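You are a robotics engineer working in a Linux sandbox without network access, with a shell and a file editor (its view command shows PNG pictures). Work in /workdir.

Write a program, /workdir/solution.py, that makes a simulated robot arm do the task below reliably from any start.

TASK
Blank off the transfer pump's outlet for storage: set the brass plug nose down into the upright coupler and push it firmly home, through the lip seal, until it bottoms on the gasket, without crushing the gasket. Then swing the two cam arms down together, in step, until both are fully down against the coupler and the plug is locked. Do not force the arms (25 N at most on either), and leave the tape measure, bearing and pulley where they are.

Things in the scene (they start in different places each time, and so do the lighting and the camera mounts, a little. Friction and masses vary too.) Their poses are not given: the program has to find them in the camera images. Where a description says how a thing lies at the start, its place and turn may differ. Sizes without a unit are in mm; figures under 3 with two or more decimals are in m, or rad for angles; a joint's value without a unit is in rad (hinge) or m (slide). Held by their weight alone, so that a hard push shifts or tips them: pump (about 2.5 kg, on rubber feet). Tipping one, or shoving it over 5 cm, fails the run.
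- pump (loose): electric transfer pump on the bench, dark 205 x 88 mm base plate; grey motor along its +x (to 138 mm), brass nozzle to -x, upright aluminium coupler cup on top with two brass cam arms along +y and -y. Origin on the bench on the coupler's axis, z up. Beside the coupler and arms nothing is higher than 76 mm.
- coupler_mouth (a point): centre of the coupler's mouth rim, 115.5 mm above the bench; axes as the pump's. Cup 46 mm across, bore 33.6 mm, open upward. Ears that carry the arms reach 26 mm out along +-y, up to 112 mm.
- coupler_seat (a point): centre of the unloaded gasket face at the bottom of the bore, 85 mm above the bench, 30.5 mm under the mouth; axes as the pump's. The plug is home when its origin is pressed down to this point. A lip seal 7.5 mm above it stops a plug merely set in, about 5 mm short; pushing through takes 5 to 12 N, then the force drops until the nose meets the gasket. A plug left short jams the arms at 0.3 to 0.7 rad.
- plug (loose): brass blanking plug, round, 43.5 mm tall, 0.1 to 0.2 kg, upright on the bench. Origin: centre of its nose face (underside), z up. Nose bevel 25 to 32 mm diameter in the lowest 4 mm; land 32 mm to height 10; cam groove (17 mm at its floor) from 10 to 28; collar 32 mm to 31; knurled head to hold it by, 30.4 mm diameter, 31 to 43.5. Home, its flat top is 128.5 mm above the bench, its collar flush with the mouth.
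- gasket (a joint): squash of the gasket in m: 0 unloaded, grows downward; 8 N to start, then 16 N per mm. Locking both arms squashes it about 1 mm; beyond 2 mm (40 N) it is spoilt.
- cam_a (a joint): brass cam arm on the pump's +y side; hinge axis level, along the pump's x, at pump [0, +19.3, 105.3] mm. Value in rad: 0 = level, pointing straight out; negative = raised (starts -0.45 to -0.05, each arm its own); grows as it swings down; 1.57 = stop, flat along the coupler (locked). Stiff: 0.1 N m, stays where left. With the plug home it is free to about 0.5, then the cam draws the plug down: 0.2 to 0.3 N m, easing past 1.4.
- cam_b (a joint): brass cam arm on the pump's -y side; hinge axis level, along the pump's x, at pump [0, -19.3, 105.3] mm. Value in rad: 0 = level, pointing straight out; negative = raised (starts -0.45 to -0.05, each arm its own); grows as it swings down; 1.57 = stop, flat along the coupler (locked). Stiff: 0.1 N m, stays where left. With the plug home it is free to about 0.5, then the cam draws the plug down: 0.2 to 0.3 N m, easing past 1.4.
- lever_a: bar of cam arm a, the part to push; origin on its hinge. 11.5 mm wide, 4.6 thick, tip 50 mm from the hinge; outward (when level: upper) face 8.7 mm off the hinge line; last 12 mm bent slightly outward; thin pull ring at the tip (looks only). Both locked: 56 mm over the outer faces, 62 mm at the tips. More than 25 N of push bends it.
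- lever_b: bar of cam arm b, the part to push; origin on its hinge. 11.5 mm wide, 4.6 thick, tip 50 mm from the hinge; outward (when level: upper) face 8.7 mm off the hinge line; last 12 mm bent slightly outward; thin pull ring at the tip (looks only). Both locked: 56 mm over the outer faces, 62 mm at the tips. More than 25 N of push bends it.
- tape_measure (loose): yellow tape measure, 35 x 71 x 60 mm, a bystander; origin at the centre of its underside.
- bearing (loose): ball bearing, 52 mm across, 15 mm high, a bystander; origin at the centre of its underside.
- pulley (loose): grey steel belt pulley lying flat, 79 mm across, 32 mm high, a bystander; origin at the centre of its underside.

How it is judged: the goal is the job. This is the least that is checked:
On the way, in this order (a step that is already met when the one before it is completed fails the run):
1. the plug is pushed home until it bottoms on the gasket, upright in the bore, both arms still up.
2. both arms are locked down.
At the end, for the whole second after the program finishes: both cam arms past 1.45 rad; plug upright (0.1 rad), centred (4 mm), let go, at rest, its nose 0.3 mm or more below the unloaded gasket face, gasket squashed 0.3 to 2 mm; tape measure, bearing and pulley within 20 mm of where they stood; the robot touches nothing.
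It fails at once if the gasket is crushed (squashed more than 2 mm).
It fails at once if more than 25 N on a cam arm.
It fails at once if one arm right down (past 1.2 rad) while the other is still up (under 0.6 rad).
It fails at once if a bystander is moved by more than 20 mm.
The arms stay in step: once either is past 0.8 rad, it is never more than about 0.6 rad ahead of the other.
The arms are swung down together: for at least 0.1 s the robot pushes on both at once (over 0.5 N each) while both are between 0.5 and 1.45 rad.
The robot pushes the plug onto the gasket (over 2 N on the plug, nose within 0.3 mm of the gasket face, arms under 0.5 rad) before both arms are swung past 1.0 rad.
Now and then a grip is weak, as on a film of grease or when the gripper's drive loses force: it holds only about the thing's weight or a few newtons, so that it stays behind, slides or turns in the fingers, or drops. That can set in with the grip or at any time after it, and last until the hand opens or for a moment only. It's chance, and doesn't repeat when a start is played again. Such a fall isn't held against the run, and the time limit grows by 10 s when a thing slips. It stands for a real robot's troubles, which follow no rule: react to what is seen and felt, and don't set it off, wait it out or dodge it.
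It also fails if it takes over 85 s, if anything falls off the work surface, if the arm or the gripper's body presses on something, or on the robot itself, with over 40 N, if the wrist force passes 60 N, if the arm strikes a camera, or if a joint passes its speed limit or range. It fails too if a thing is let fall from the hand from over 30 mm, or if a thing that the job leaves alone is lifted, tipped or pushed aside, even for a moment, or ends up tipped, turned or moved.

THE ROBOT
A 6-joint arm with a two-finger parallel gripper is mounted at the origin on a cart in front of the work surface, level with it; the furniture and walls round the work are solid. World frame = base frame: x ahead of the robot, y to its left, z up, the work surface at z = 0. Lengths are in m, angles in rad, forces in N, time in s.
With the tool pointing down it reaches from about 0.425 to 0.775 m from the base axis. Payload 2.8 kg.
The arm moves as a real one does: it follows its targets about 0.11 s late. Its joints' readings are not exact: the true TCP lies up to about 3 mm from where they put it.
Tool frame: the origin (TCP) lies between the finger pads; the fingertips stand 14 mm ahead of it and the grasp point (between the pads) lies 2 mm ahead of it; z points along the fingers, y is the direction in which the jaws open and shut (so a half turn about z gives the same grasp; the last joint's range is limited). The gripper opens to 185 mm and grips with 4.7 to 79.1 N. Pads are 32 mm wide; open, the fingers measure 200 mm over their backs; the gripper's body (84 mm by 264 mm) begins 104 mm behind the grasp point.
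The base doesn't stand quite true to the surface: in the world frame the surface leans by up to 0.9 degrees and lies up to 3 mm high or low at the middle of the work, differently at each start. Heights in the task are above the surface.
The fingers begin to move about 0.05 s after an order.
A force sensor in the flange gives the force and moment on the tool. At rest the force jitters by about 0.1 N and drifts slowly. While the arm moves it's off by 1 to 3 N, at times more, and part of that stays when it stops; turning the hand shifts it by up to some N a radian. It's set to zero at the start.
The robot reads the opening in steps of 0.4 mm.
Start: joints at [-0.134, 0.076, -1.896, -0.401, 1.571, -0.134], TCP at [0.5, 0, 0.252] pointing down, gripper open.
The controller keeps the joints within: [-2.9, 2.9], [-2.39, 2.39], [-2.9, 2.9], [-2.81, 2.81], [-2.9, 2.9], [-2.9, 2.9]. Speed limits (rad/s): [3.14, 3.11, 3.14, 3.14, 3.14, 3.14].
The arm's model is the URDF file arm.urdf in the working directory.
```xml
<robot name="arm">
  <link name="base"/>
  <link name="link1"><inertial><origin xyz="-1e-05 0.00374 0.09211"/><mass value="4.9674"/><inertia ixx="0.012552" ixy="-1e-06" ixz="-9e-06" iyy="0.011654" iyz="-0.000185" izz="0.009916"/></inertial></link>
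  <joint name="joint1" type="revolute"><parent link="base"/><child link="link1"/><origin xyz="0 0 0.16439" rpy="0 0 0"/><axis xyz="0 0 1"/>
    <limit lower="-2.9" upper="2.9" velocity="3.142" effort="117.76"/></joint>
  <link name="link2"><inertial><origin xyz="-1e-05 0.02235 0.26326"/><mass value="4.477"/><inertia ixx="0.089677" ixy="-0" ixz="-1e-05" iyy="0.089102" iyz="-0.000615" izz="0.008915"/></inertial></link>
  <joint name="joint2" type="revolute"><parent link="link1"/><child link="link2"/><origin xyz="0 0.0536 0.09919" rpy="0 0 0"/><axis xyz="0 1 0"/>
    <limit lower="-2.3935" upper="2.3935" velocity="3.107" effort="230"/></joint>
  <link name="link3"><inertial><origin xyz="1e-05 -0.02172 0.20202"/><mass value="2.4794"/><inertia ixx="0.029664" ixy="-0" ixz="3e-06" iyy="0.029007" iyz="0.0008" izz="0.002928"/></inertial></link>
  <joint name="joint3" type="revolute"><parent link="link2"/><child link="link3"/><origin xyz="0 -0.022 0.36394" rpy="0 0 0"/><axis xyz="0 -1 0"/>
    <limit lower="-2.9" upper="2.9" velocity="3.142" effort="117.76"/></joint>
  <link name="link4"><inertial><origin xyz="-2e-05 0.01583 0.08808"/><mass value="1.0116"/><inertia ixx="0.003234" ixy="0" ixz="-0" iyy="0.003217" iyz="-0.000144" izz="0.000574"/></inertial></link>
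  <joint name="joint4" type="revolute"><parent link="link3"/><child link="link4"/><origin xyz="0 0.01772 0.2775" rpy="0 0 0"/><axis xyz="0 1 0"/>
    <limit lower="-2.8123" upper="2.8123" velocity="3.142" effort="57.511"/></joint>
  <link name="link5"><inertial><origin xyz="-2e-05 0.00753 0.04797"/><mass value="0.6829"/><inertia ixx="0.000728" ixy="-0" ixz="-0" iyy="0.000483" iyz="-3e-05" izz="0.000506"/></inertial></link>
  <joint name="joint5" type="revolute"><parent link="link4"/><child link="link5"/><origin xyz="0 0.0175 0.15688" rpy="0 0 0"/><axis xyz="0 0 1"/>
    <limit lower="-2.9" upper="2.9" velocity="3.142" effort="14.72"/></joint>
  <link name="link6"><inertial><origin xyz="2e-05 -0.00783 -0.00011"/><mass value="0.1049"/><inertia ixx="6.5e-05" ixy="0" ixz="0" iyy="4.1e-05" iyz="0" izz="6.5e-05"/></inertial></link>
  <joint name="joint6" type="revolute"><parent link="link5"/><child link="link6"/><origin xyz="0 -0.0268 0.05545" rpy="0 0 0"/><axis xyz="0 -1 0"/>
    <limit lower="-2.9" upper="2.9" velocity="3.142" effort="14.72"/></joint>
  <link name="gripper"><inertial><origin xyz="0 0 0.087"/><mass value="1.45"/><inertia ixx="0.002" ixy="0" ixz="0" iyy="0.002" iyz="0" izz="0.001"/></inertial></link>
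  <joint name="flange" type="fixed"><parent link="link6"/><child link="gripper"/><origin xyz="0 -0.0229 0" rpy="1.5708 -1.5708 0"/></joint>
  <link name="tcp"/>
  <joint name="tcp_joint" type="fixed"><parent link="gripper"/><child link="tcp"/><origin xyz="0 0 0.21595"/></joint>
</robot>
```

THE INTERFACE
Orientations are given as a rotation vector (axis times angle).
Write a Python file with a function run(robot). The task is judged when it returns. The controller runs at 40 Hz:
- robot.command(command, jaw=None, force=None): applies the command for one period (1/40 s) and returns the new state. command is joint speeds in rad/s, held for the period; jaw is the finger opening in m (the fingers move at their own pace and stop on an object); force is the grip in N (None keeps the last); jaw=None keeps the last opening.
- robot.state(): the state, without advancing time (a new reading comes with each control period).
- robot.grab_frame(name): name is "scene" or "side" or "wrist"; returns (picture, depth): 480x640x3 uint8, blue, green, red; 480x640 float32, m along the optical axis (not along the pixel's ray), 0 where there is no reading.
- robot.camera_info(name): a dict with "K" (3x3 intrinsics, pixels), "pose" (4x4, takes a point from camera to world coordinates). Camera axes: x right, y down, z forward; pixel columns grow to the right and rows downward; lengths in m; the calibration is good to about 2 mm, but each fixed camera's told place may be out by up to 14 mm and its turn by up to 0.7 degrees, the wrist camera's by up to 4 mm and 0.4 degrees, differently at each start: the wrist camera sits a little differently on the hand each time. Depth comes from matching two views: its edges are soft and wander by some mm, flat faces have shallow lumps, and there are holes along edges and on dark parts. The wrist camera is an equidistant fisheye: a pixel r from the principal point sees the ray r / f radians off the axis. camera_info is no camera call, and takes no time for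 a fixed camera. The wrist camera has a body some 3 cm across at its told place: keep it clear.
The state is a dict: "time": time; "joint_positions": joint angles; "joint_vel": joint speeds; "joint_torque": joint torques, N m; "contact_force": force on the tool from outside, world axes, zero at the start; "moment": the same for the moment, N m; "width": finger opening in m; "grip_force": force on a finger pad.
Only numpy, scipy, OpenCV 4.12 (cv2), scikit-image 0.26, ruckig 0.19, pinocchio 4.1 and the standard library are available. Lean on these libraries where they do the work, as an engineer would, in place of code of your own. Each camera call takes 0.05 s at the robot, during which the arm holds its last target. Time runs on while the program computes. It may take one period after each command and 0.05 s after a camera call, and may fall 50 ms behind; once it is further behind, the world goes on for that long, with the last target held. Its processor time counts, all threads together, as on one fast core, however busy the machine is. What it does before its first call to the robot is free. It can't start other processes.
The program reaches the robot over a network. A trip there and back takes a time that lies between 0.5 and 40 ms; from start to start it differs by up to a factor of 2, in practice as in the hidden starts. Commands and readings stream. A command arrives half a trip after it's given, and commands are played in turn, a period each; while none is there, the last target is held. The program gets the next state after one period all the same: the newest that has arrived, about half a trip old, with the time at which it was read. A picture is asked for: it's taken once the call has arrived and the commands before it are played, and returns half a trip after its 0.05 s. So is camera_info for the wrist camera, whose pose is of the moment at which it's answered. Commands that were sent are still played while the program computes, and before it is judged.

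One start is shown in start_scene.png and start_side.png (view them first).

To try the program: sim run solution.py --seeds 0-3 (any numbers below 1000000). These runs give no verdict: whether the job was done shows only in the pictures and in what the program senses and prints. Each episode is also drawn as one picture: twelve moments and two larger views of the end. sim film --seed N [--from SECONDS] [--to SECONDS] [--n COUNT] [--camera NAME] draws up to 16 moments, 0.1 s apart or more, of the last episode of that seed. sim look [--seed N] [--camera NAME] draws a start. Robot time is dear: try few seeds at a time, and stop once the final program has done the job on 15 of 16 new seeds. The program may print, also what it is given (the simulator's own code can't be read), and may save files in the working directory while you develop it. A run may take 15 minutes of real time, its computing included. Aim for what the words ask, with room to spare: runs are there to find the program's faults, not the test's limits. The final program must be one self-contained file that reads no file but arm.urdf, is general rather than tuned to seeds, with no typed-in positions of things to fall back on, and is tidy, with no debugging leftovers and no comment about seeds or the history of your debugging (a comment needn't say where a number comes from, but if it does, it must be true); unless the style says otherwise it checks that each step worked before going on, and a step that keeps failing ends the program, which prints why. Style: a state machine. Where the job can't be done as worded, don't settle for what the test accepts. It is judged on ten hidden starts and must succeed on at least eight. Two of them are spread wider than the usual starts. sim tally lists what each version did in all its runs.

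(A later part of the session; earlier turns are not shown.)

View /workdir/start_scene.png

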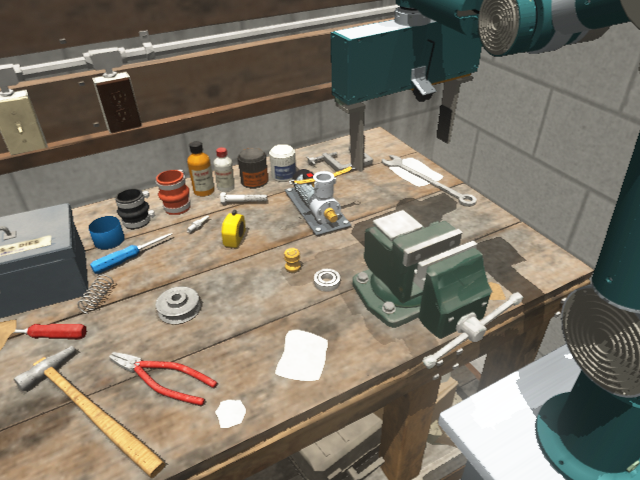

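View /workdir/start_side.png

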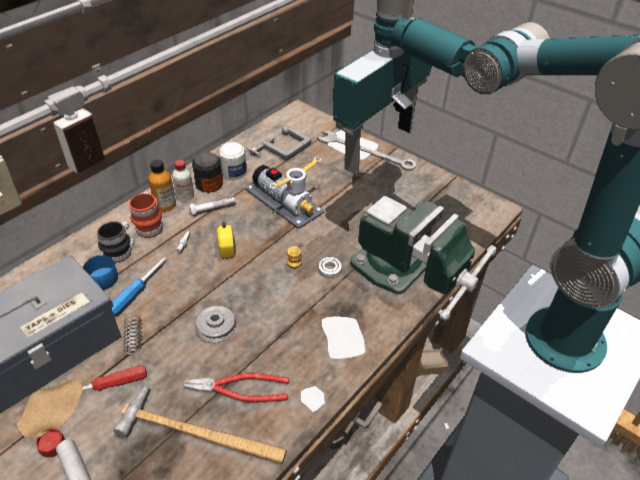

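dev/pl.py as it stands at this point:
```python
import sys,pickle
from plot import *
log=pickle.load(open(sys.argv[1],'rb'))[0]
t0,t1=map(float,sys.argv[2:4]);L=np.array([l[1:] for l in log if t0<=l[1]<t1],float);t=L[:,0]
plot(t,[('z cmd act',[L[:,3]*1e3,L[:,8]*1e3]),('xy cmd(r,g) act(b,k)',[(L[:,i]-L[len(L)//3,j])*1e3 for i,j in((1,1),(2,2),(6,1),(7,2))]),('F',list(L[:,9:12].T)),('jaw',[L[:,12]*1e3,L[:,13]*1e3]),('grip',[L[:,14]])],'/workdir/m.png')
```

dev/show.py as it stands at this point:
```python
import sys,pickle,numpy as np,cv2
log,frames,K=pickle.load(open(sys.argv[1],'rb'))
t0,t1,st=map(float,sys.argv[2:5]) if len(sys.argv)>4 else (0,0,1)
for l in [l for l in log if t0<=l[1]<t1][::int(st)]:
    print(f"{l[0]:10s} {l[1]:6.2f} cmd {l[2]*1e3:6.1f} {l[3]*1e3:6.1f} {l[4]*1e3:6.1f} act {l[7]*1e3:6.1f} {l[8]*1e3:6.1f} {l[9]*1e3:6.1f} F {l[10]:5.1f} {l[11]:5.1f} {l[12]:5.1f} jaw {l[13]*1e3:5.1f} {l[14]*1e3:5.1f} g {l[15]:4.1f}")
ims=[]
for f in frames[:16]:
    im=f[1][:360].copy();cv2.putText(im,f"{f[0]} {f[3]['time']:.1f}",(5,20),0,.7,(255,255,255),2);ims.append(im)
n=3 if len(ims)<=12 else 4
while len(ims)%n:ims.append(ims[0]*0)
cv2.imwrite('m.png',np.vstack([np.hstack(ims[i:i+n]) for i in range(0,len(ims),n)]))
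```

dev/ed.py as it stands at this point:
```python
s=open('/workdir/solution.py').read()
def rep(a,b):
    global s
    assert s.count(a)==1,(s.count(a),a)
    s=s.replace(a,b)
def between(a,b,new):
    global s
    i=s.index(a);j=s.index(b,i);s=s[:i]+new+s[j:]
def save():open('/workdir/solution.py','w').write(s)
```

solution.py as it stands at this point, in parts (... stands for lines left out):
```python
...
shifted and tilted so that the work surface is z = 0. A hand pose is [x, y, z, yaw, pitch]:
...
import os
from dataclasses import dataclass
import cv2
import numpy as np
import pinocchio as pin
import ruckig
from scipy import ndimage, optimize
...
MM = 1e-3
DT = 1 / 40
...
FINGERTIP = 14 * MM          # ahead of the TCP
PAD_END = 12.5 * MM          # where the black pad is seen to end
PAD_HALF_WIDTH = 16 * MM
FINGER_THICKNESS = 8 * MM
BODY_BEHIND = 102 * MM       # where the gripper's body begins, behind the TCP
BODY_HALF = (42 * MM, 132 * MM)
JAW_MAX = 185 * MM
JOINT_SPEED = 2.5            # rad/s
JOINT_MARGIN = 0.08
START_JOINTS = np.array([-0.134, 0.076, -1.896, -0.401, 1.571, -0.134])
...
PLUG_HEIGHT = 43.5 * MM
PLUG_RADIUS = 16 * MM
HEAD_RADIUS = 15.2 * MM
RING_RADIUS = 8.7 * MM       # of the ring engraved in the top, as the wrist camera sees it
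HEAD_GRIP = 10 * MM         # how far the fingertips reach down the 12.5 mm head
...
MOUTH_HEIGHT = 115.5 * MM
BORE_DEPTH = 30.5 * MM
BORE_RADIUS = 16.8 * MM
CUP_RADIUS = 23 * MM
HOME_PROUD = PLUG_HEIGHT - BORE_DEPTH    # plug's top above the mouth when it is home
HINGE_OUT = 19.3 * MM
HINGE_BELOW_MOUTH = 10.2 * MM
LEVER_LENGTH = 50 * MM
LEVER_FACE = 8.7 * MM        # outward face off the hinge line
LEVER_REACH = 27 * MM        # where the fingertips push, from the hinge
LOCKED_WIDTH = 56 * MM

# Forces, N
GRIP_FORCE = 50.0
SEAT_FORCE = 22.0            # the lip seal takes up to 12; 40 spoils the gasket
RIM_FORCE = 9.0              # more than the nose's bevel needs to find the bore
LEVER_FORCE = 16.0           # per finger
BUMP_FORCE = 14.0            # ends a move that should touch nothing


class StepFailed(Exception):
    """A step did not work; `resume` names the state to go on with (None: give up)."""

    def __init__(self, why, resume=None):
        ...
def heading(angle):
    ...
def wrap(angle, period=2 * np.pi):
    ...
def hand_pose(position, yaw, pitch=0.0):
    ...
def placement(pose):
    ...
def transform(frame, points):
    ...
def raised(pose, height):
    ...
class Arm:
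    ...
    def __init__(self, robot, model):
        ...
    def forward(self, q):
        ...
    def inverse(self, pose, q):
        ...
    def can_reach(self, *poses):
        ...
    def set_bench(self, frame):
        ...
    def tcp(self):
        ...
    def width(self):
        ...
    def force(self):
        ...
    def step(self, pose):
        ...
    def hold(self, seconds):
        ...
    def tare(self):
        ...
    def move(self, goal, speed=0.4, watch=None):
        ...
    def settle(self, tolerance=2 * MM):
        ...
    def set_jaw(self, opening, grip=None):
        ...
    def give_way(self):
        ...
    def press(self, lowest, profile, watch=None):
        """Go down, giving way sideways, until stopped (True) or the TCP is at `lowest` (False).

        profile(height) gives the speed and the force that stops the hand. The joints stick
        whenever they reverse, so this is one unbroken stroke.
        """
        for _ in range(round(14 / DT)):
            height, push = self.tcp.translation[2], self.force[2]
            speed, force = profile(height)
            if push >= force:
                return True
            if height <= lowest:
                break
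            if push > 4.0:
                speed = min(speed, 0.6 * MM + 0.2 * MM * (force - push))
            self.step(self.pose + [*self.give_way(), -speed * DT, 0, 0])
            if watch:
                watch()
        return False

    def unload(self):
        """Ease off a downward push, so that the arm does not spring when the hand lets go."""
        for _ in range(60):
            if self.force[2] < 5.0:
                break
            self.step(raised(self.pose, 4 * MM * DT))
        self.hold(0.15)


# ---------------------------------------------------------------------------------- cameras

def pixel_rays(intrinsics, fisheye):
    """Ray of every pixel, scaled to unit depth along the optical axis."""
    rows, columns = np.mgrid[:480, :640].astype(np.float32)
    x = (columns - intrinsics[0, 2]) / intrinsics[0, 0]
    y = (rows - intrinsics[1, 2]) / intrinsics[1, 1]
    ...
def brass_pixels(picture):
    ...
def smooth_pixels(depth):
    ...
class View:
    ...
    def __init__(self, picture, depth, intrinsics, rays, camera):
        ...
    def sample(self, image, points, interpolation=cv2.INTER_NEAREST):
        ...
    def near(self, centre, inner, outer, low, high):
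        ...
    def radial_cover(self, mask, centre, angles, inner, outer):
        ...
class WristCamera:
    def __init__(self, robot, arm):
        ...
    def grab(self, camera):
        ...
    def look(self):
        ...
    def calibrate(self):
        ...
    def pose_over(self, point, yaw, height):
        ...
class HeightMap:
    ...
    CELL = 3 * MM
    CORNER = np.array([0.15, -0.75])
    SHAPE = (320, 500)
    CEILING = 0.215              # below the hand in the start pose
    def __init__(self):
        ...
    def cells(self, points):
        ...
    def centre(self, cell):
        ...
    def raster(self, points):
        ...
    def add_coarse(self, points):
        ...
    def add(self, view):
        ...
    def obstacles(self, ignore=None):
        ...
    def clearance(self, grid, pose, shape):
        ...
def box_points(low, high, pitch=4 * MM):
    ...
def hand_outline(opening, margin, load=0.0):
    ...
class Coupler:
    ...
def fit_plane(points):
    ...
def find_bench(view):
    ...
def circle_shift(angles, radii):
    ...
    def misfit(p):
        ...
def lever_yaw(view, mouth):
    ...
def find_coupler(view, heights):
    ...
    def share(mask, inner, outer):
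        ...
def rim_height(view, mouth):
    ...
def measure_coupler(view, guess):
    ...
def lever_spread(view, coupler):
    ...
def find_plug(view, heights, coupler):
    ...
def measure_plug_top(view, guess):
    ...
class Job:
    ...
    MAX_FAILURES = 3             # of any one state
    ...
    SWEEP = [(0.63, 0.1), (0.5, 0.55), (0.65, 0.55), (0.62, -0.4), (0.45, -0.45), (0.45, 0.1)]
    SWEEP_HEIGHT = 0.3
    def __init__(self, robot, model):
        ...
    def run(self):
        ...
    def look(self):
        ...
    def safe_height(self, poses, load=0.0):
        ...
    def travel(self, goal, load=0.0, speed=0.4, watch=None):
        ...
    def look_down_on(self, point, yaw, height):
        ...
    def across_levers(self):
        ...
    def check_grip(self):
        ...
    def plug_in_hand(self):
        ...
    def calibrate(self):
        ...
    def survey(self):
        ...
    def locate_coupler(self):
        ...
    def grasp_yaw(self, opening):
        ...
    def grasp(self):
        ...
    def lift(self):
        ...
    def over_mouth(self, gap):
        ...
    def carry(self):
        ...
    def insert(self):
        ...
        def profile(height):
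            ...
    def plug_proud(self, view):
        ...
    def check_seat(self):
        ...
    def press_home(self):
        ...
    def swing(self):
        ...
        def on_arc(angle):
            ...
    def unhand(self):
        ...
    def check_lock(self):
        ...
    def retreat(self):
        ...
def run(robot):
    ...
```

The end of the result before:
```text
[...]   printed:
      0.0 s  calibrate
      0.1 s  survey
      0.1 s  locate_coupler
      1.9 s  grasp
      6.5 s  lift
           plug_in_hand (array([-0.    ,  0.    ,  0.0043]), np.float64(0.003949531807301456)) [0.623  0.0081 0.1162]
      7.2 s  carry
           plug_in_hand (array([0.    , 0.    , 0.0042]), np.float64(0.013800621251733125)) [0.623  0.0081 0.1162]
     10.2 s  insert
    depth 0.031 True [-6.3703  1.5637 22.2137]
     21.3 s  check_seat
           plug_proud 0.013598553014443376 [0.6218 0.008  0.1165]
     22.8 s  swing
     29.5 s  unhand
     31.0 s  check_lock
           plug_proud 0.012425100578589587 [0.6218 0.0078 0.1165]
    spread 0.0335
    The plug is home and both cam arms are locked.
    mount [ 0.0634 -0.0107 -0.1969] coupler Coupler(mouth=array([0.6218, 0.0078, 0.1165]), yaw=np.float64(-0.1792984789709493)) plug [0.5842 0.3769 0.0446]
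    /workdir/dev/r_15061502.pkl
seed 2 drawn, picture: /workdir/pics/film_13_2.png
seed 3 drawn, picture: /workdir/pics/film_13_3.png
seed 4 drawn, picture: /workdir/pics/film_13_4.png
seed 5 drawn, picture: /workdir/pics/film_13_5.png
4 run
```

```bash
cd /workdir; python dev/pl.py dev/r_15055541.pkl 9 32; python dev/show.py dev/r_15055541.pkl 13.5 20.5 4 | cut -c11-; cp m.png m2.png;  python dev/pl.py dev/r_15055541.pkl 9 32
```

View /workdir/m.png

View /workdir/pics/film_13_3.png

```text
  13.51 cmd  637.9  107.4  140.4 act  638.2  107.3  140.9 F  -1.5   0.8   1.0 jaw   0.0  29.1 g 50.0
  13.61 cmd  637.9  107.4  140.0 act  638.2  107.3  140.4 F  -1.4   0.6   0.6 jaw   0.0  29.1 g 50.0
  13.71 cmd  637.9  107.4  139.5 act  638.2  107.3  140.0 F  -1.3   0.7   0.7 jaw   0.0  29.1 g 50.0
  13.81 cmd  637.9  107.4  139.1 act  638.2  107.3  139.5 F  -1.5   1.0   1.4 jaw   0.0  29.1 g 50.0
  13.91 cmd  637.9  107.4  138.6 act  638.2  107.3  139.3 F  -3.0   1.3   3.4 jaw   0.0  29.1 g 50.0
  14.01 cmd  637.8  107.5  138.2 act  638.3  107.3  139.0 F  -4.9   1.6   5.5 jaw   0.0  29.1 g 50.0
  14.11 cmd  637.7  107.5  137.8 act  638.3  107.3  138.8 F  -5.3   2.2   7.3 jaw   0.0  29.1 g 50.0
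  14.21 cmd  637.4  107.6  137.4 act  638.2  107.3  138.7 F  -5.8   2.1   8.0 jaw   0.0  29.1 g 50.0
  14.31 cmd  637.2  107.7  137.1 act  638.2  107.3  138.5 F  -5.4   2.3   8.6 jaw   0.0  29.1 g 50.0
  14.41 cmd  637.0  107.8  136.8 act  638.1  107.3  138.4 F  -5.1   2.1   8.9 jaw   0.0  29.1 g 50.0
  14.51 cmd  636.8  107.9  136.4 act  638.1  107.3  138.3 F  -5.1   2.1   9.0 jaw   0.0  29.1 g 50.0
  14.61 cmd  636.7  107.9  136.1 act  638.0  107.3  138.1 F  -4.4   2.2   8.6 jaw   0.0  29.1 g 50.0
  14.71 cmd  636.5  108.0  135.8 act  637.7  107.3  137.5 F  -3.8   2.3   6.8 jaw   0.0  29.1 g 50.0
  14.81 cmd  636.4  108.0  135.4 act  637.5  107.2  136.8 F  -2.1   1.8   5.3 jaw   0.0  29.1 g 50.0
  14.91 cmd  636.4  108.1  135.0 act  637.4  107.2  136.2 F  -1.3   1.7   6.0 jaw   0.0  29.1 g 50.0
  15.01 cmd  636.4  108.1  134.7 act  637.3  107.1  135.7 F  -0.7   1.8   6.2 jaw   0.0  29.1 g 50.0
  15.11 cmd  636.4  108.1  134.3 act  637.2  107.1  135.2 F  -0.6   2.0   5.9 jaw   0.0  29.1 g 50.0
  15.21 cmd  636.4  108.1  133.9 act  637.2  107.1  134.7 F   0.3   1.7   6.0 jaw   0.0  29.1 g 50.0
  15.31 cmd  636.4  108.1  133.5 act  637.1  107.1  134.3 F   0.8   1.6   6.2 jaw   0.0  29.1 g 50.0
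  15.41 cmd  636.4  108.1  133.2 act  637.0  107.1  133.8 F   1.3   1.1   6.4 jaw   0.0  29.1 g 50.0
  15.51 cmd  636.4  108.1  132.8 act  637.0  107.3  133.5 F   0.9   1.1   7.9 jaw   0.0  29.1 g 50.0
  15.61 cmd  636.4  108.1  132.4 act  637.1  107.5  133.4 F  -0.6   0.8  10.2 jaw   0.0  29.1 g 50.0
  15.71 cmd  636.4  108.1  132.1 act  637.2  107.6  133.4 F  -1.9   0.5  11.9 jaw   0.0  29.1 g 50.0
  15.81 cmd  636.4  108.1  131.9 act  637.2  107.7  133.3 F  -3.2   0.5  13.4 jaw   0.0  29.1 g 50.0
  15.91 cmd  636.4  108.1  131.7 act  637.3  107.7  133.2 F  -4.3   0.8  15.0 jaw   0.0  29.1 g 50.0
  16.01 cmd  636.4  108.1  131.5 act  637.3  107.8  133.1 F  -5.1   0.5  16.1 jaw   0.0  29.1 g 50.0
  16.11 cmd  636.4  108.1  131.3 act  637.3  107.8  133.1 F  -6.0   0.4  17.0 jaw   0.0  29.1 g 50.1
  16.21 cmd  636.3  108.1  131.1 act  637.4  107.8  133.0 F  -6.1   0.4  17.8 jaw   0.0  29.1 g 50.1
  16.31 cmd  636.2  108.1  131.0 act  637.4  107.8  133.0 F  -6.1   0.5  18.2 jaw   0.0  29.1 g 50.1
  16.41 cmd  636.1  108.1  130.9 act  637.3  107.9  133.0 F  -6.3   0.4  18.6 jaw   0.0  29.1 g 50.1
  16.51 cmd  636.0  108.1  130.7 act  637.3  107.9  132.9 F  -6.0   0.4  18.9 jaw   0.0  29.1 g 50.1
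  16.61 cmd  636.0  108.1  130.6 act  637.3  107.9  132.9 F  -6.5   0.6  19.4 jaw   0.0  29.1 g 50.1
  16.71 cmd  635.9  108.1  130.5 act  637.3  107.9  132.9 F  -6.2   0.3  19.5 jaw   0.0  29.1 g 50.1
  16.81 cmd  635.8  108.1  130.4 act  637.3  107.9  132.8 F  -6.1   0.2  20.1 jaw   0.0  29.1 g 50.1
  16.91 cmd  635.7  108.1  130.3 act  637.3  107.9  132.8 F  -6.4   0.3  20.8 jaw   0.0  29.1 g 50.1
  17.01 cmd  635.7  108.1  130.2 act  637.3  107.9  132.8 F  -6.4   0.4  20.6 jaw   0.0  29.1 g 50.1
  17.11 cmd  635.6  108.1  130.1 act  637.3  107.9  132.7 F  -6.6   0.3  21.0 jaw   0.0  29.1 g 50.1
  17.21 cmd  635.5  108.1  130.0 act  637.3  107.9  132.7 F  -6.9   0.4  21.7 jaw   0.0  29.1 g 50.1
  17.31 cmd  635.5  108.1  130.0 act  637.3  107.9  132.7 F  -6.3   0.4  21.4 jaw   0.0  29.1 g 50.1
  17.41 cmd  635.4  108.1  129.9 act  637.3  107.9  132.7 F  -6.7   0.7  22.0 jaw   0.0  29.1 g 50.1
  17.51 cmd  635.4  108.1  129.9 act  637.3  107.9  132.7 F  -6.6   0.4  22.3 jaw   0.0  29.1 g 50.1
  17.61 cmd  635.4  108.1  130.0 act  637.3  107.9  132.7 F  -6.8   0.5  22.3 jaw   0.0  29.1 g 50.1
  17.71 cmd  635.4  108.1  130.4 act  637.3  107.9  132.7 F  -6.5   0.0  22.2 jaw   0.0  29.1 g 50.1
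  17.81 cmd  635.4  108.1  130.8 act  637.3  107.9  132.7 F  -6.6   0.5  22.3 jaw   0.0  29.1 g 50.1
  17.91 cmd  635.4  108.1  131.2 act  637.3  107.9  132.7 F  -6.8   0.5  22.5 jaw   0.0  29.1 g 50.1
  18.01 cmd  635.4  108.1  131.6 act  637.3  107.9  132.7 F  -6.8   0.5  22.3 jaw   0.0  29.1 g 50.1
  18.11 cmd  635.4  108.1  132.0 act  637.3  107.9  132.7 F  -6.8   0.5  22.2 jaw   0.0  29.1 g 50.1
  18.21 cmd  635.4  108.1  132.4 act  637.3  107.9  132.7 F  -6.8   0.3  22.3 jaw   0.0  29.1 g 50.1
  18.31 cmd  635.4  108.1  132.8 act  637.2  107.9  132.6 F  -4.1   0.4  22.8 jaw   0.0  29.1 g 50.1
  18.41 cmd  635.4  108.1  133.2 act  637.1  107.8  132.6 F  -2.1   0.2  23.1 jaw   0.0  29.1 g 50.0
  18.51 cmd  635.4  108.1  133.6 act  637.0  107.7  132.6 F   1.4   0.3  18.4 jaw   0.0  29.1 g 50.0
  18.61 cmd  635.4  108.1  134.0 act  636.9  107.7  132.7 F   4.3   0.1  16.2 jaw   0.0  29.1 g 50.0
  18.71 cmd  635.4  108.1  134.4 act  636.7  107.6  132.8 F   7.2   0.1  14.2 jaw   0.0  29.1 g 50.0
  18.81 cmd  635.4  108.1  134.8 act  636.6  107.5  132.9 F   9.6  -0.2  12.2 jaw   0.0  29.1 g 50.0
  18.91 cmd  635.4  108.1  135.2 act  636.5  107.4  133.0 F  10.7  -0.4   9.4 jaw   0.0  29.1 g 50.0
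  19.01 cmd  635.4  108.1  135.6 act  636.4  107.4  133.1 F  11.7  -0.3   7.6 jaw   0.0  29.1 g 50.0
  19.11 cmd  635.4  108.1  135.9 act  636.3  107.3  133.2 F  12.4  -0.4   6.7 jaw   0.0  29.1 g 50.0
  19.21 cmd  635.4  108.1  135.9 act  636.2  107.3  133.3 F  12.0  -0.2   6.5 jaw   0.0  29.1 g 50.0
  19.31 cmd  635.4  108.1  135.9 act  635.5  107.4  132.7 F   0.8   0.8   2.6 jaw  62.0  32.3 g  0.1
  19.41 cmd  635.4  108.1  135.9 act  634.1  107.3  131.6 F   0.3   0.0   1.9 jaw  62.0  47.9 g  0.0
  19.51 cmd  635.4  108.1  135.9 act  633.8  107.2  131.8 F   0.5   0.1   1.7 jaw  62.0  60.0 g  0.0
  19.61 cmd  635.4  108.1  135.9 act  633.9  107.3  132.8 F  -0.0  -0.0   2.0 jaw  62.0  61.8 g  0.0
  19.71 cmd  635.4  108.1  135.9 act  634.2  107.4  133.8 F   0.1  -0.4   2.0 jaw  62.0  62.1 g  0.0
  19.81 cmd  635.4  108.1  135.9 act  634.9  107.6  134.9 F   0.2   0.3   1.8 jaw  62.0  62.1 g  0.0
  19.91 cmd  635.4  108.1  136.3 act  635.2  107.8  135.4 F   0.2  -0.0   1.5 jaw  62.0  62.1 g  0.0
  20.01 cmd  635.4  108.1  139.0 act  635.1  107.8  136.1 F   0.0  -0.1   1.1 jaw  62.0  62.1 g  0.0
  20.11 cmd  635.4  108.1  144.8 act  635.0  107.9  139.0 F  -0.0   0.2   1.0 jaw  62.0  62.1 g  0.0
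  20.21 cmd  635.4  108.1  152.6 act  635.2  108.0  145.4 F   0.2   0.5   1.2 jaw  62.0  62.1 g  0.0
  20.31 cmd  635.4  108.1  160.5 act  635.6  108.1  153.9 F   0.4  -0.0   2.1 jaw  62.0  62.1 g  0.0
  20.41 cmd  635.4  108.1  166.9 act  635.9  108.2  162.2 F   0.2  -0.1   1.8 jaw  62.0  62.1 g  0.0
```

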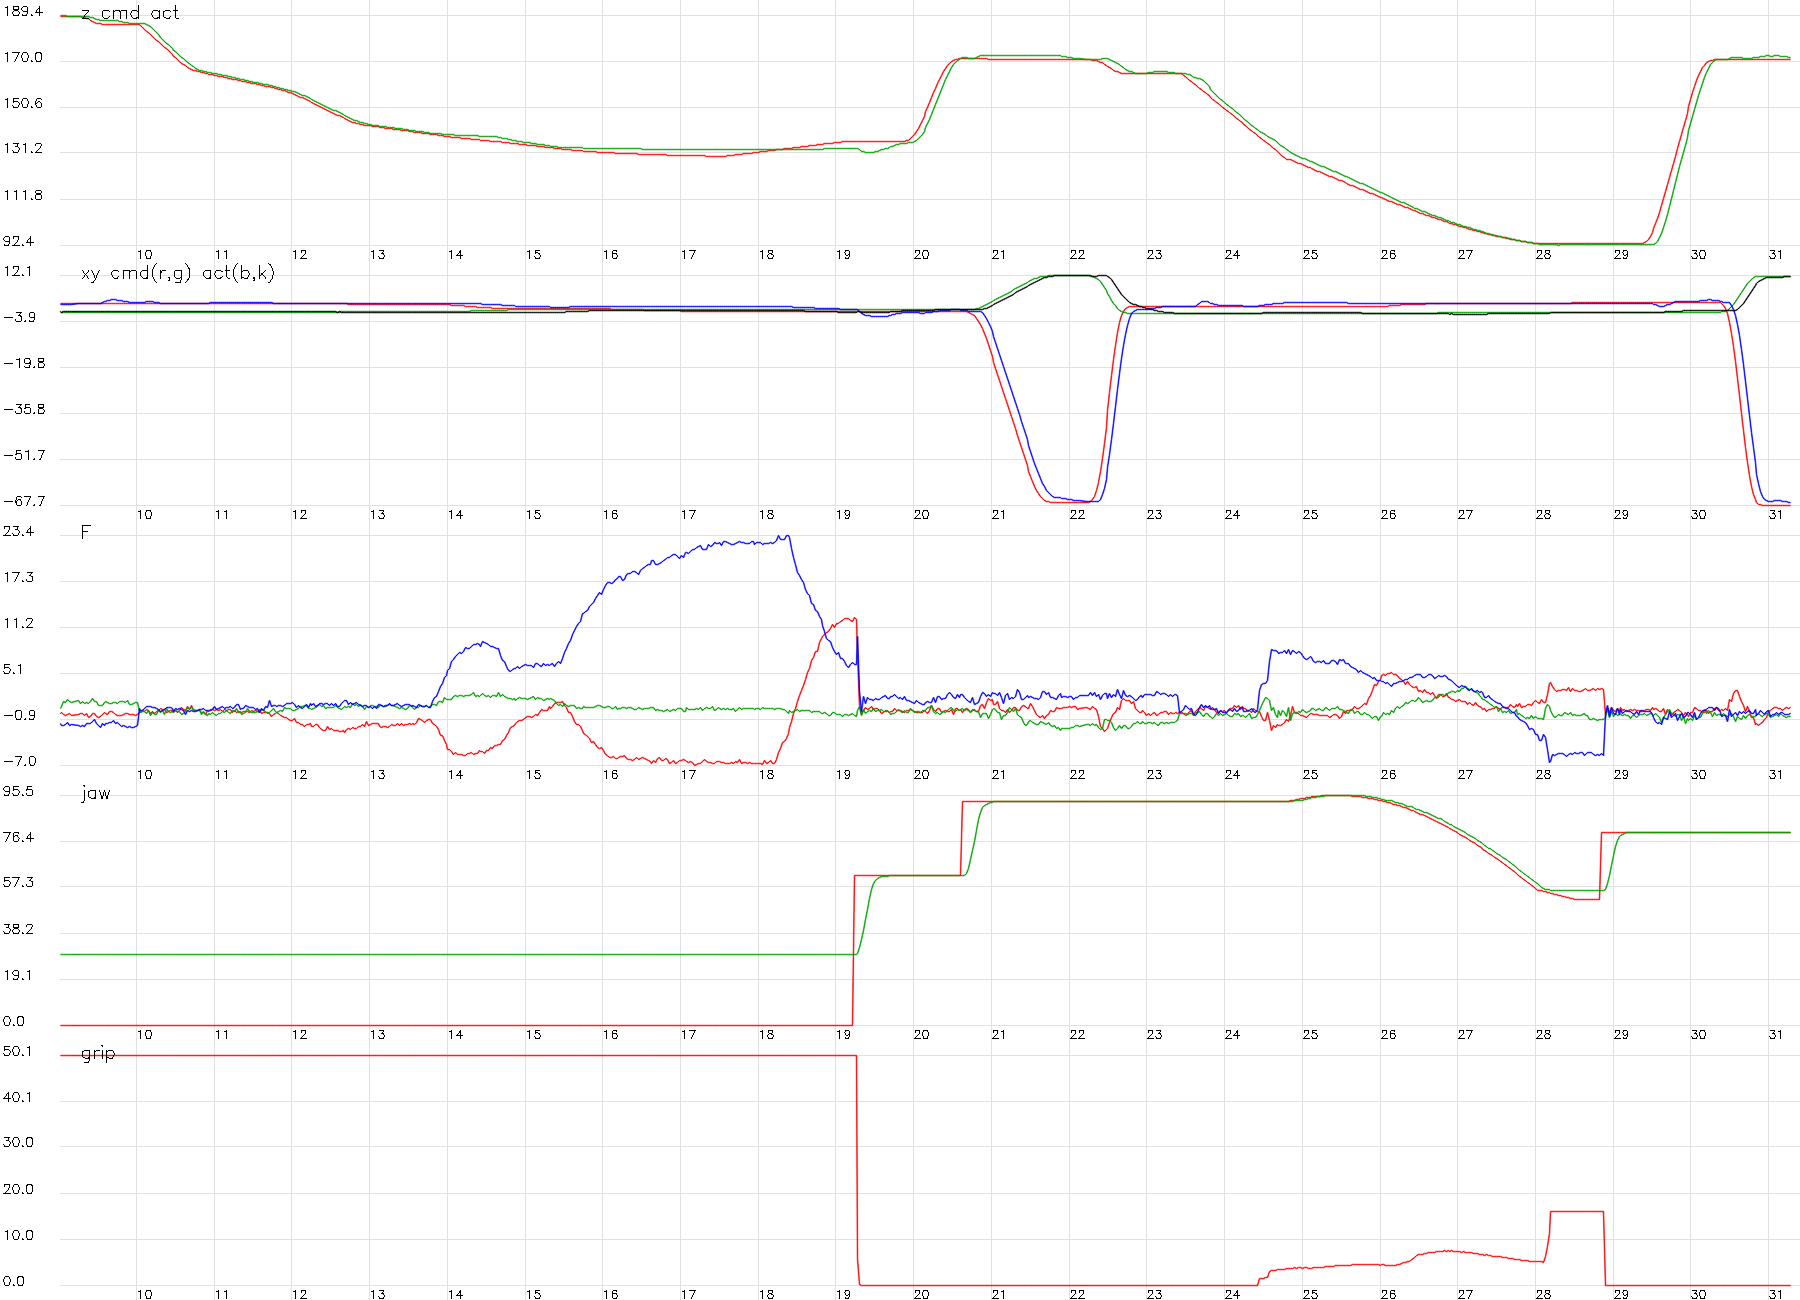

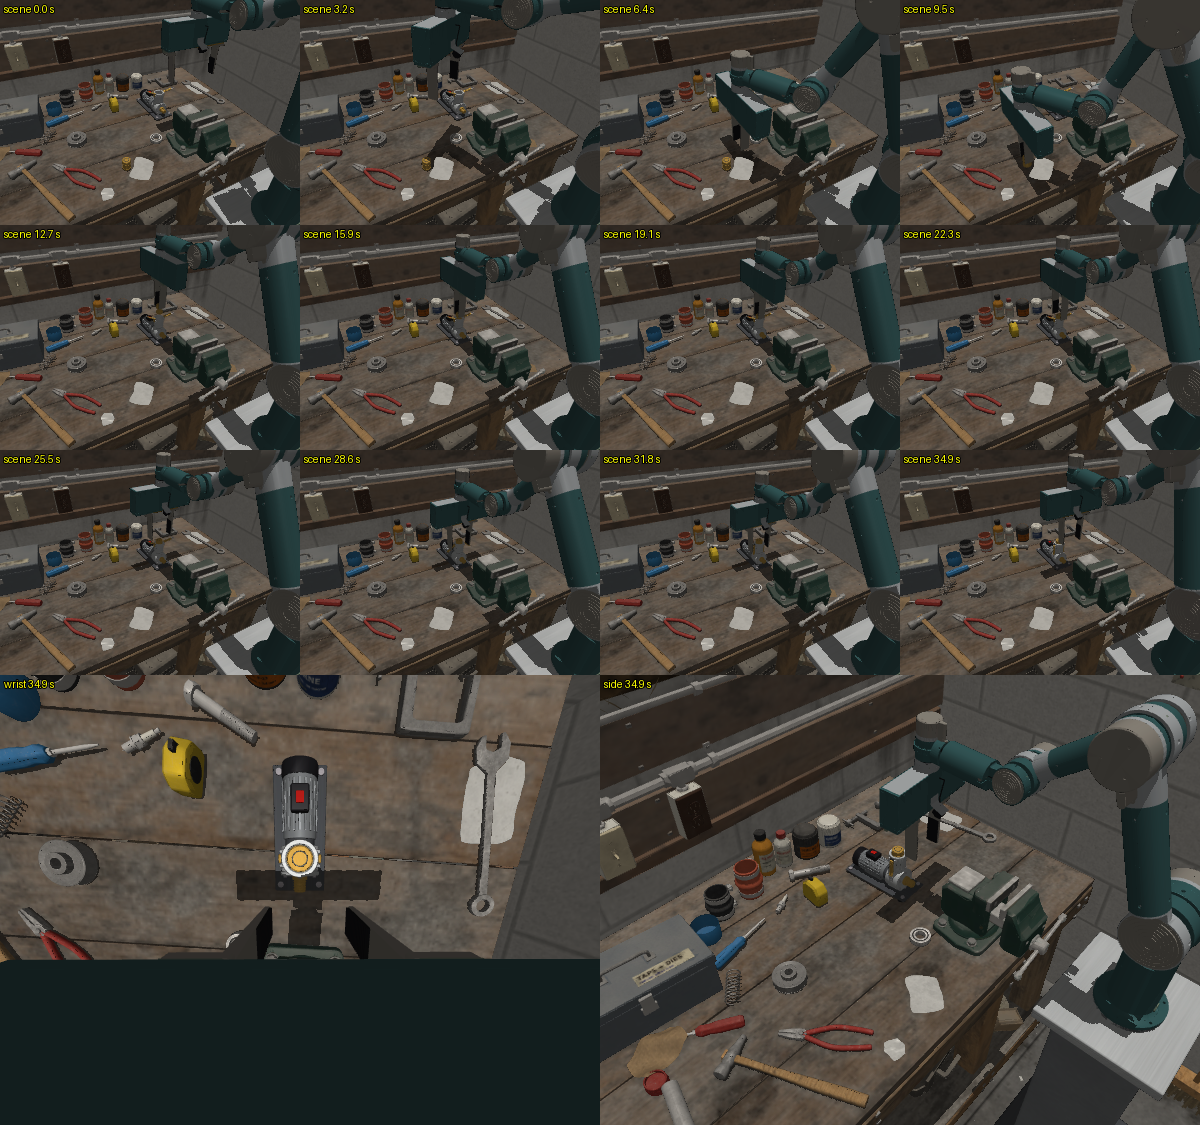

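```bash
cd /workdir/dev; python - <<'E'
from ed import *
between("    def unload(self):","# -------",'''    def unload(self):
        """Take the drives' effort off a downward push, so that the arm does not spring when it ends."""
        before = self.force
        self.step(np.r_[self.tcp.translation, self.pose[3:]])
        for _ in range(24):
            if np.linalg.norm(self.force - before) > 1.5 or self.force[2] < 5.0:
                break
            self.step(raised(self.pose, 2 * MM * DT))


''')
rep("0.6 * MM + 0.2 * MM * (force - push)","1.0 * MM + 0.2 * MM * (force - push)")
rep("LEVER_FORCE = 16.0 ","LEVER_FORCE = 15.0 ")
save()
E
cd ..; cat > dev/sum.sh <<'E'
grep -vE "calibrate$|drawn|plug_proud|s  (unhand|check_lock|lift|carry|insert|grasp|check_seat|locate_coupler|swing)$" | sed -e 's/np.float64//g; s/(forces smoothed.*limit)//; s/array//g' | cut -c1-170
E
sim run dev/wrap.py --seeds 6-11 | sh dev/sum.sh
```

```text
seed 6: ran (30.29 s, 0.31 s of it while the program computed)
  peaks : {'wrist_N': 23.08, 'joint_speed': 0.64}
  printed:
      0.1 s  survey
           plug_in_hand (([-0.0002, -0.0001,  0.0039]), (0.0036687884644163054)) [0.5965 0.1216 0.1158]
           plug_in_hand (([-0.0002, -0.0001,  0.0038]), (0.005221785665092537)) [0.5965 0.1216 0.1158]
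    depth 0.0308 True [-7.4038  0.8755 23.1696]
    spread 0.033
    The plug is home and both cam arms are locked.
    mount [ 0.0667 -0.011  -0.1932] coupler Coupler(mouth=([0.5965, 0.1218, 0.1163]), yaw=(-0.1042962815812869)) plug [0.5862 0.3386 0.0433]
    /workdir/dev/r_15215438.pkl
seed 7: ran (31.55 s, 0.29 s of it while the program computed)
  peaks : {'wrist_N': 22.93, 'joint_speed': 0.65}
  printed:
      0.1 s  survey
           plug_in_hand (([-0.0004,  0.0001,  0.004 ]), (0.003601142059574365)) [0.6265 0.088  0.1165]
           plug_in_hand (([-0.0004,  0.0002,  0.004 ]), (0.004803165730299199)) [0.6265 0.088  0.1165]
    depth 0.032 True [-7.8196  1.0093 23.0079]
    spread 0.03275
    The plug is home and both cam arms are locked.
    mount [ 0.0665 -0.0086 -0.1944] coupler Coupler(mouth=([0.6259, 0.0886, 0.1168]), yaw=(-0.22237305713546895)) plug [0.5093 0.4469 0.0455]
    /workdir/dev/r_15227443.pkl
seed 8: ran (30.69 s, 0.33 s of it while the program computed)
  peaks : {'wrist_N': 22.29, 'joint_speed': 0.64}
  printed:
      0.1 s  survey
           plug_in_hand (([0.0001, 0.    , 0.004 ]), (0.007925183496955365)) [0.6257 0.0329 0.1158]
           plug_in_hand (([0.0001, 0.    , 0.004 ]), (0.015476397223742954)) [0.6257 0.0329 0.1158]
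    depth 0.0309 True [-6.9364 -0.5337 22.0685]
    spread 0.03325
    The plug is home and both cam arms are locked.
    mount [ 0.0675 -0.0085 -0.1941] coupler Coupler(mouth=([0.6255, 0.0317, 0.1163]), yaw=(0.22218297024652056)) plug [0.5619 0.3168 0.045 ]
    /workdir/dev/r_15218520.pkl
seed 9: ran (30.43 s, 0.24 s of it while the program computed)
  peaks : {'wrist_N': 21.89, 'joint_speed': 0.62}
  printed:
      0.1 s  survey
           plug_in_hand (([-0.0006, -0.0001,  0.0046]), (0.018859197522744956)) [0.6384 0.0926 0.1146]
           plug_in_hand (([-0.0005, -0.0001,  0.0046]), (0.009712760155293558)) [0.6384 0.0926 0.1146]
    depth 0.0313 True [-7.7562 -0.307  22.5983]
    spread 0.03275
    The plug is home and both cam arms are locked.
    mount [ 0.0659 -0.0115 -0.1943] coupler Coupler(mouth=([0.6383, 0.0924, 0.115 ]), yaw=(0.21583357593542019)) plug [0.6185 0.3649 0.0432]
    /workdir/dev/r_15221955.pkl
seed 10: ran (31.09 s, 0.26 s of it while the program computed)
  peaks : {'wrist_N': 21.81, 'joint_speed': 0.74}
  printed:
      0.1 s  survey
           plug_in_hand (([-0.0002, -0.0001,  0.0042]), (0.007240639795905)) [ 0.5655 -0.0738  0.1159]
           plug_in_hand (([-0.0002, -0.0001,  0.0043]), (0.003527089857576177)) [ 0.5655 -0.0738  0.1159]
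    depth 0.031 True [-6.1134  1.7835 21.4336]
    spread 0.03325
    The plug is home and both cam arms are locked.
    mount [ 0.0683 -0.0071 -0.1974] coupler Coupler(mouth=([ 0.5659, -0.0734,  0.1164]), yaw=(-0.28638145353657496)) plug [0.492  0.2833 0.0431]
    /workdir/dev/r_15255031.pkl
seed 11: ran (31.0 s, 0.26 s of it while the program computed)
  peaks : {'wrist_N': 22.35, 'joint_speed': 0.67}
  printed:
      0.1 s  survey
           plug_in_hand (([-0.0009,  0.0001,  0.004 ]), (0.006221294238307433)) [0.6815 0.0916 0.1158]
           plug_in_hand (([-0.0009,  0.    ,  0.004 ]), (0.0015539755968547923)) [0.6815 0.0916 0.1158]
    depth 0.0311 True [-7.4542  1.6656 22.7133]
    spread 0.03275
    The plug is home and both cam arms are locked.
    mount [ 0.0692 -0.0112 -0.1968] coupler Coupler(mouth=([0.6804, 0.0919, 0.1159]), yaw=(-0.3851758498396949)) plug [0.4369 0.4259 0.0466]
    /workdir/dev/r_15262578.pkl
6 run
```

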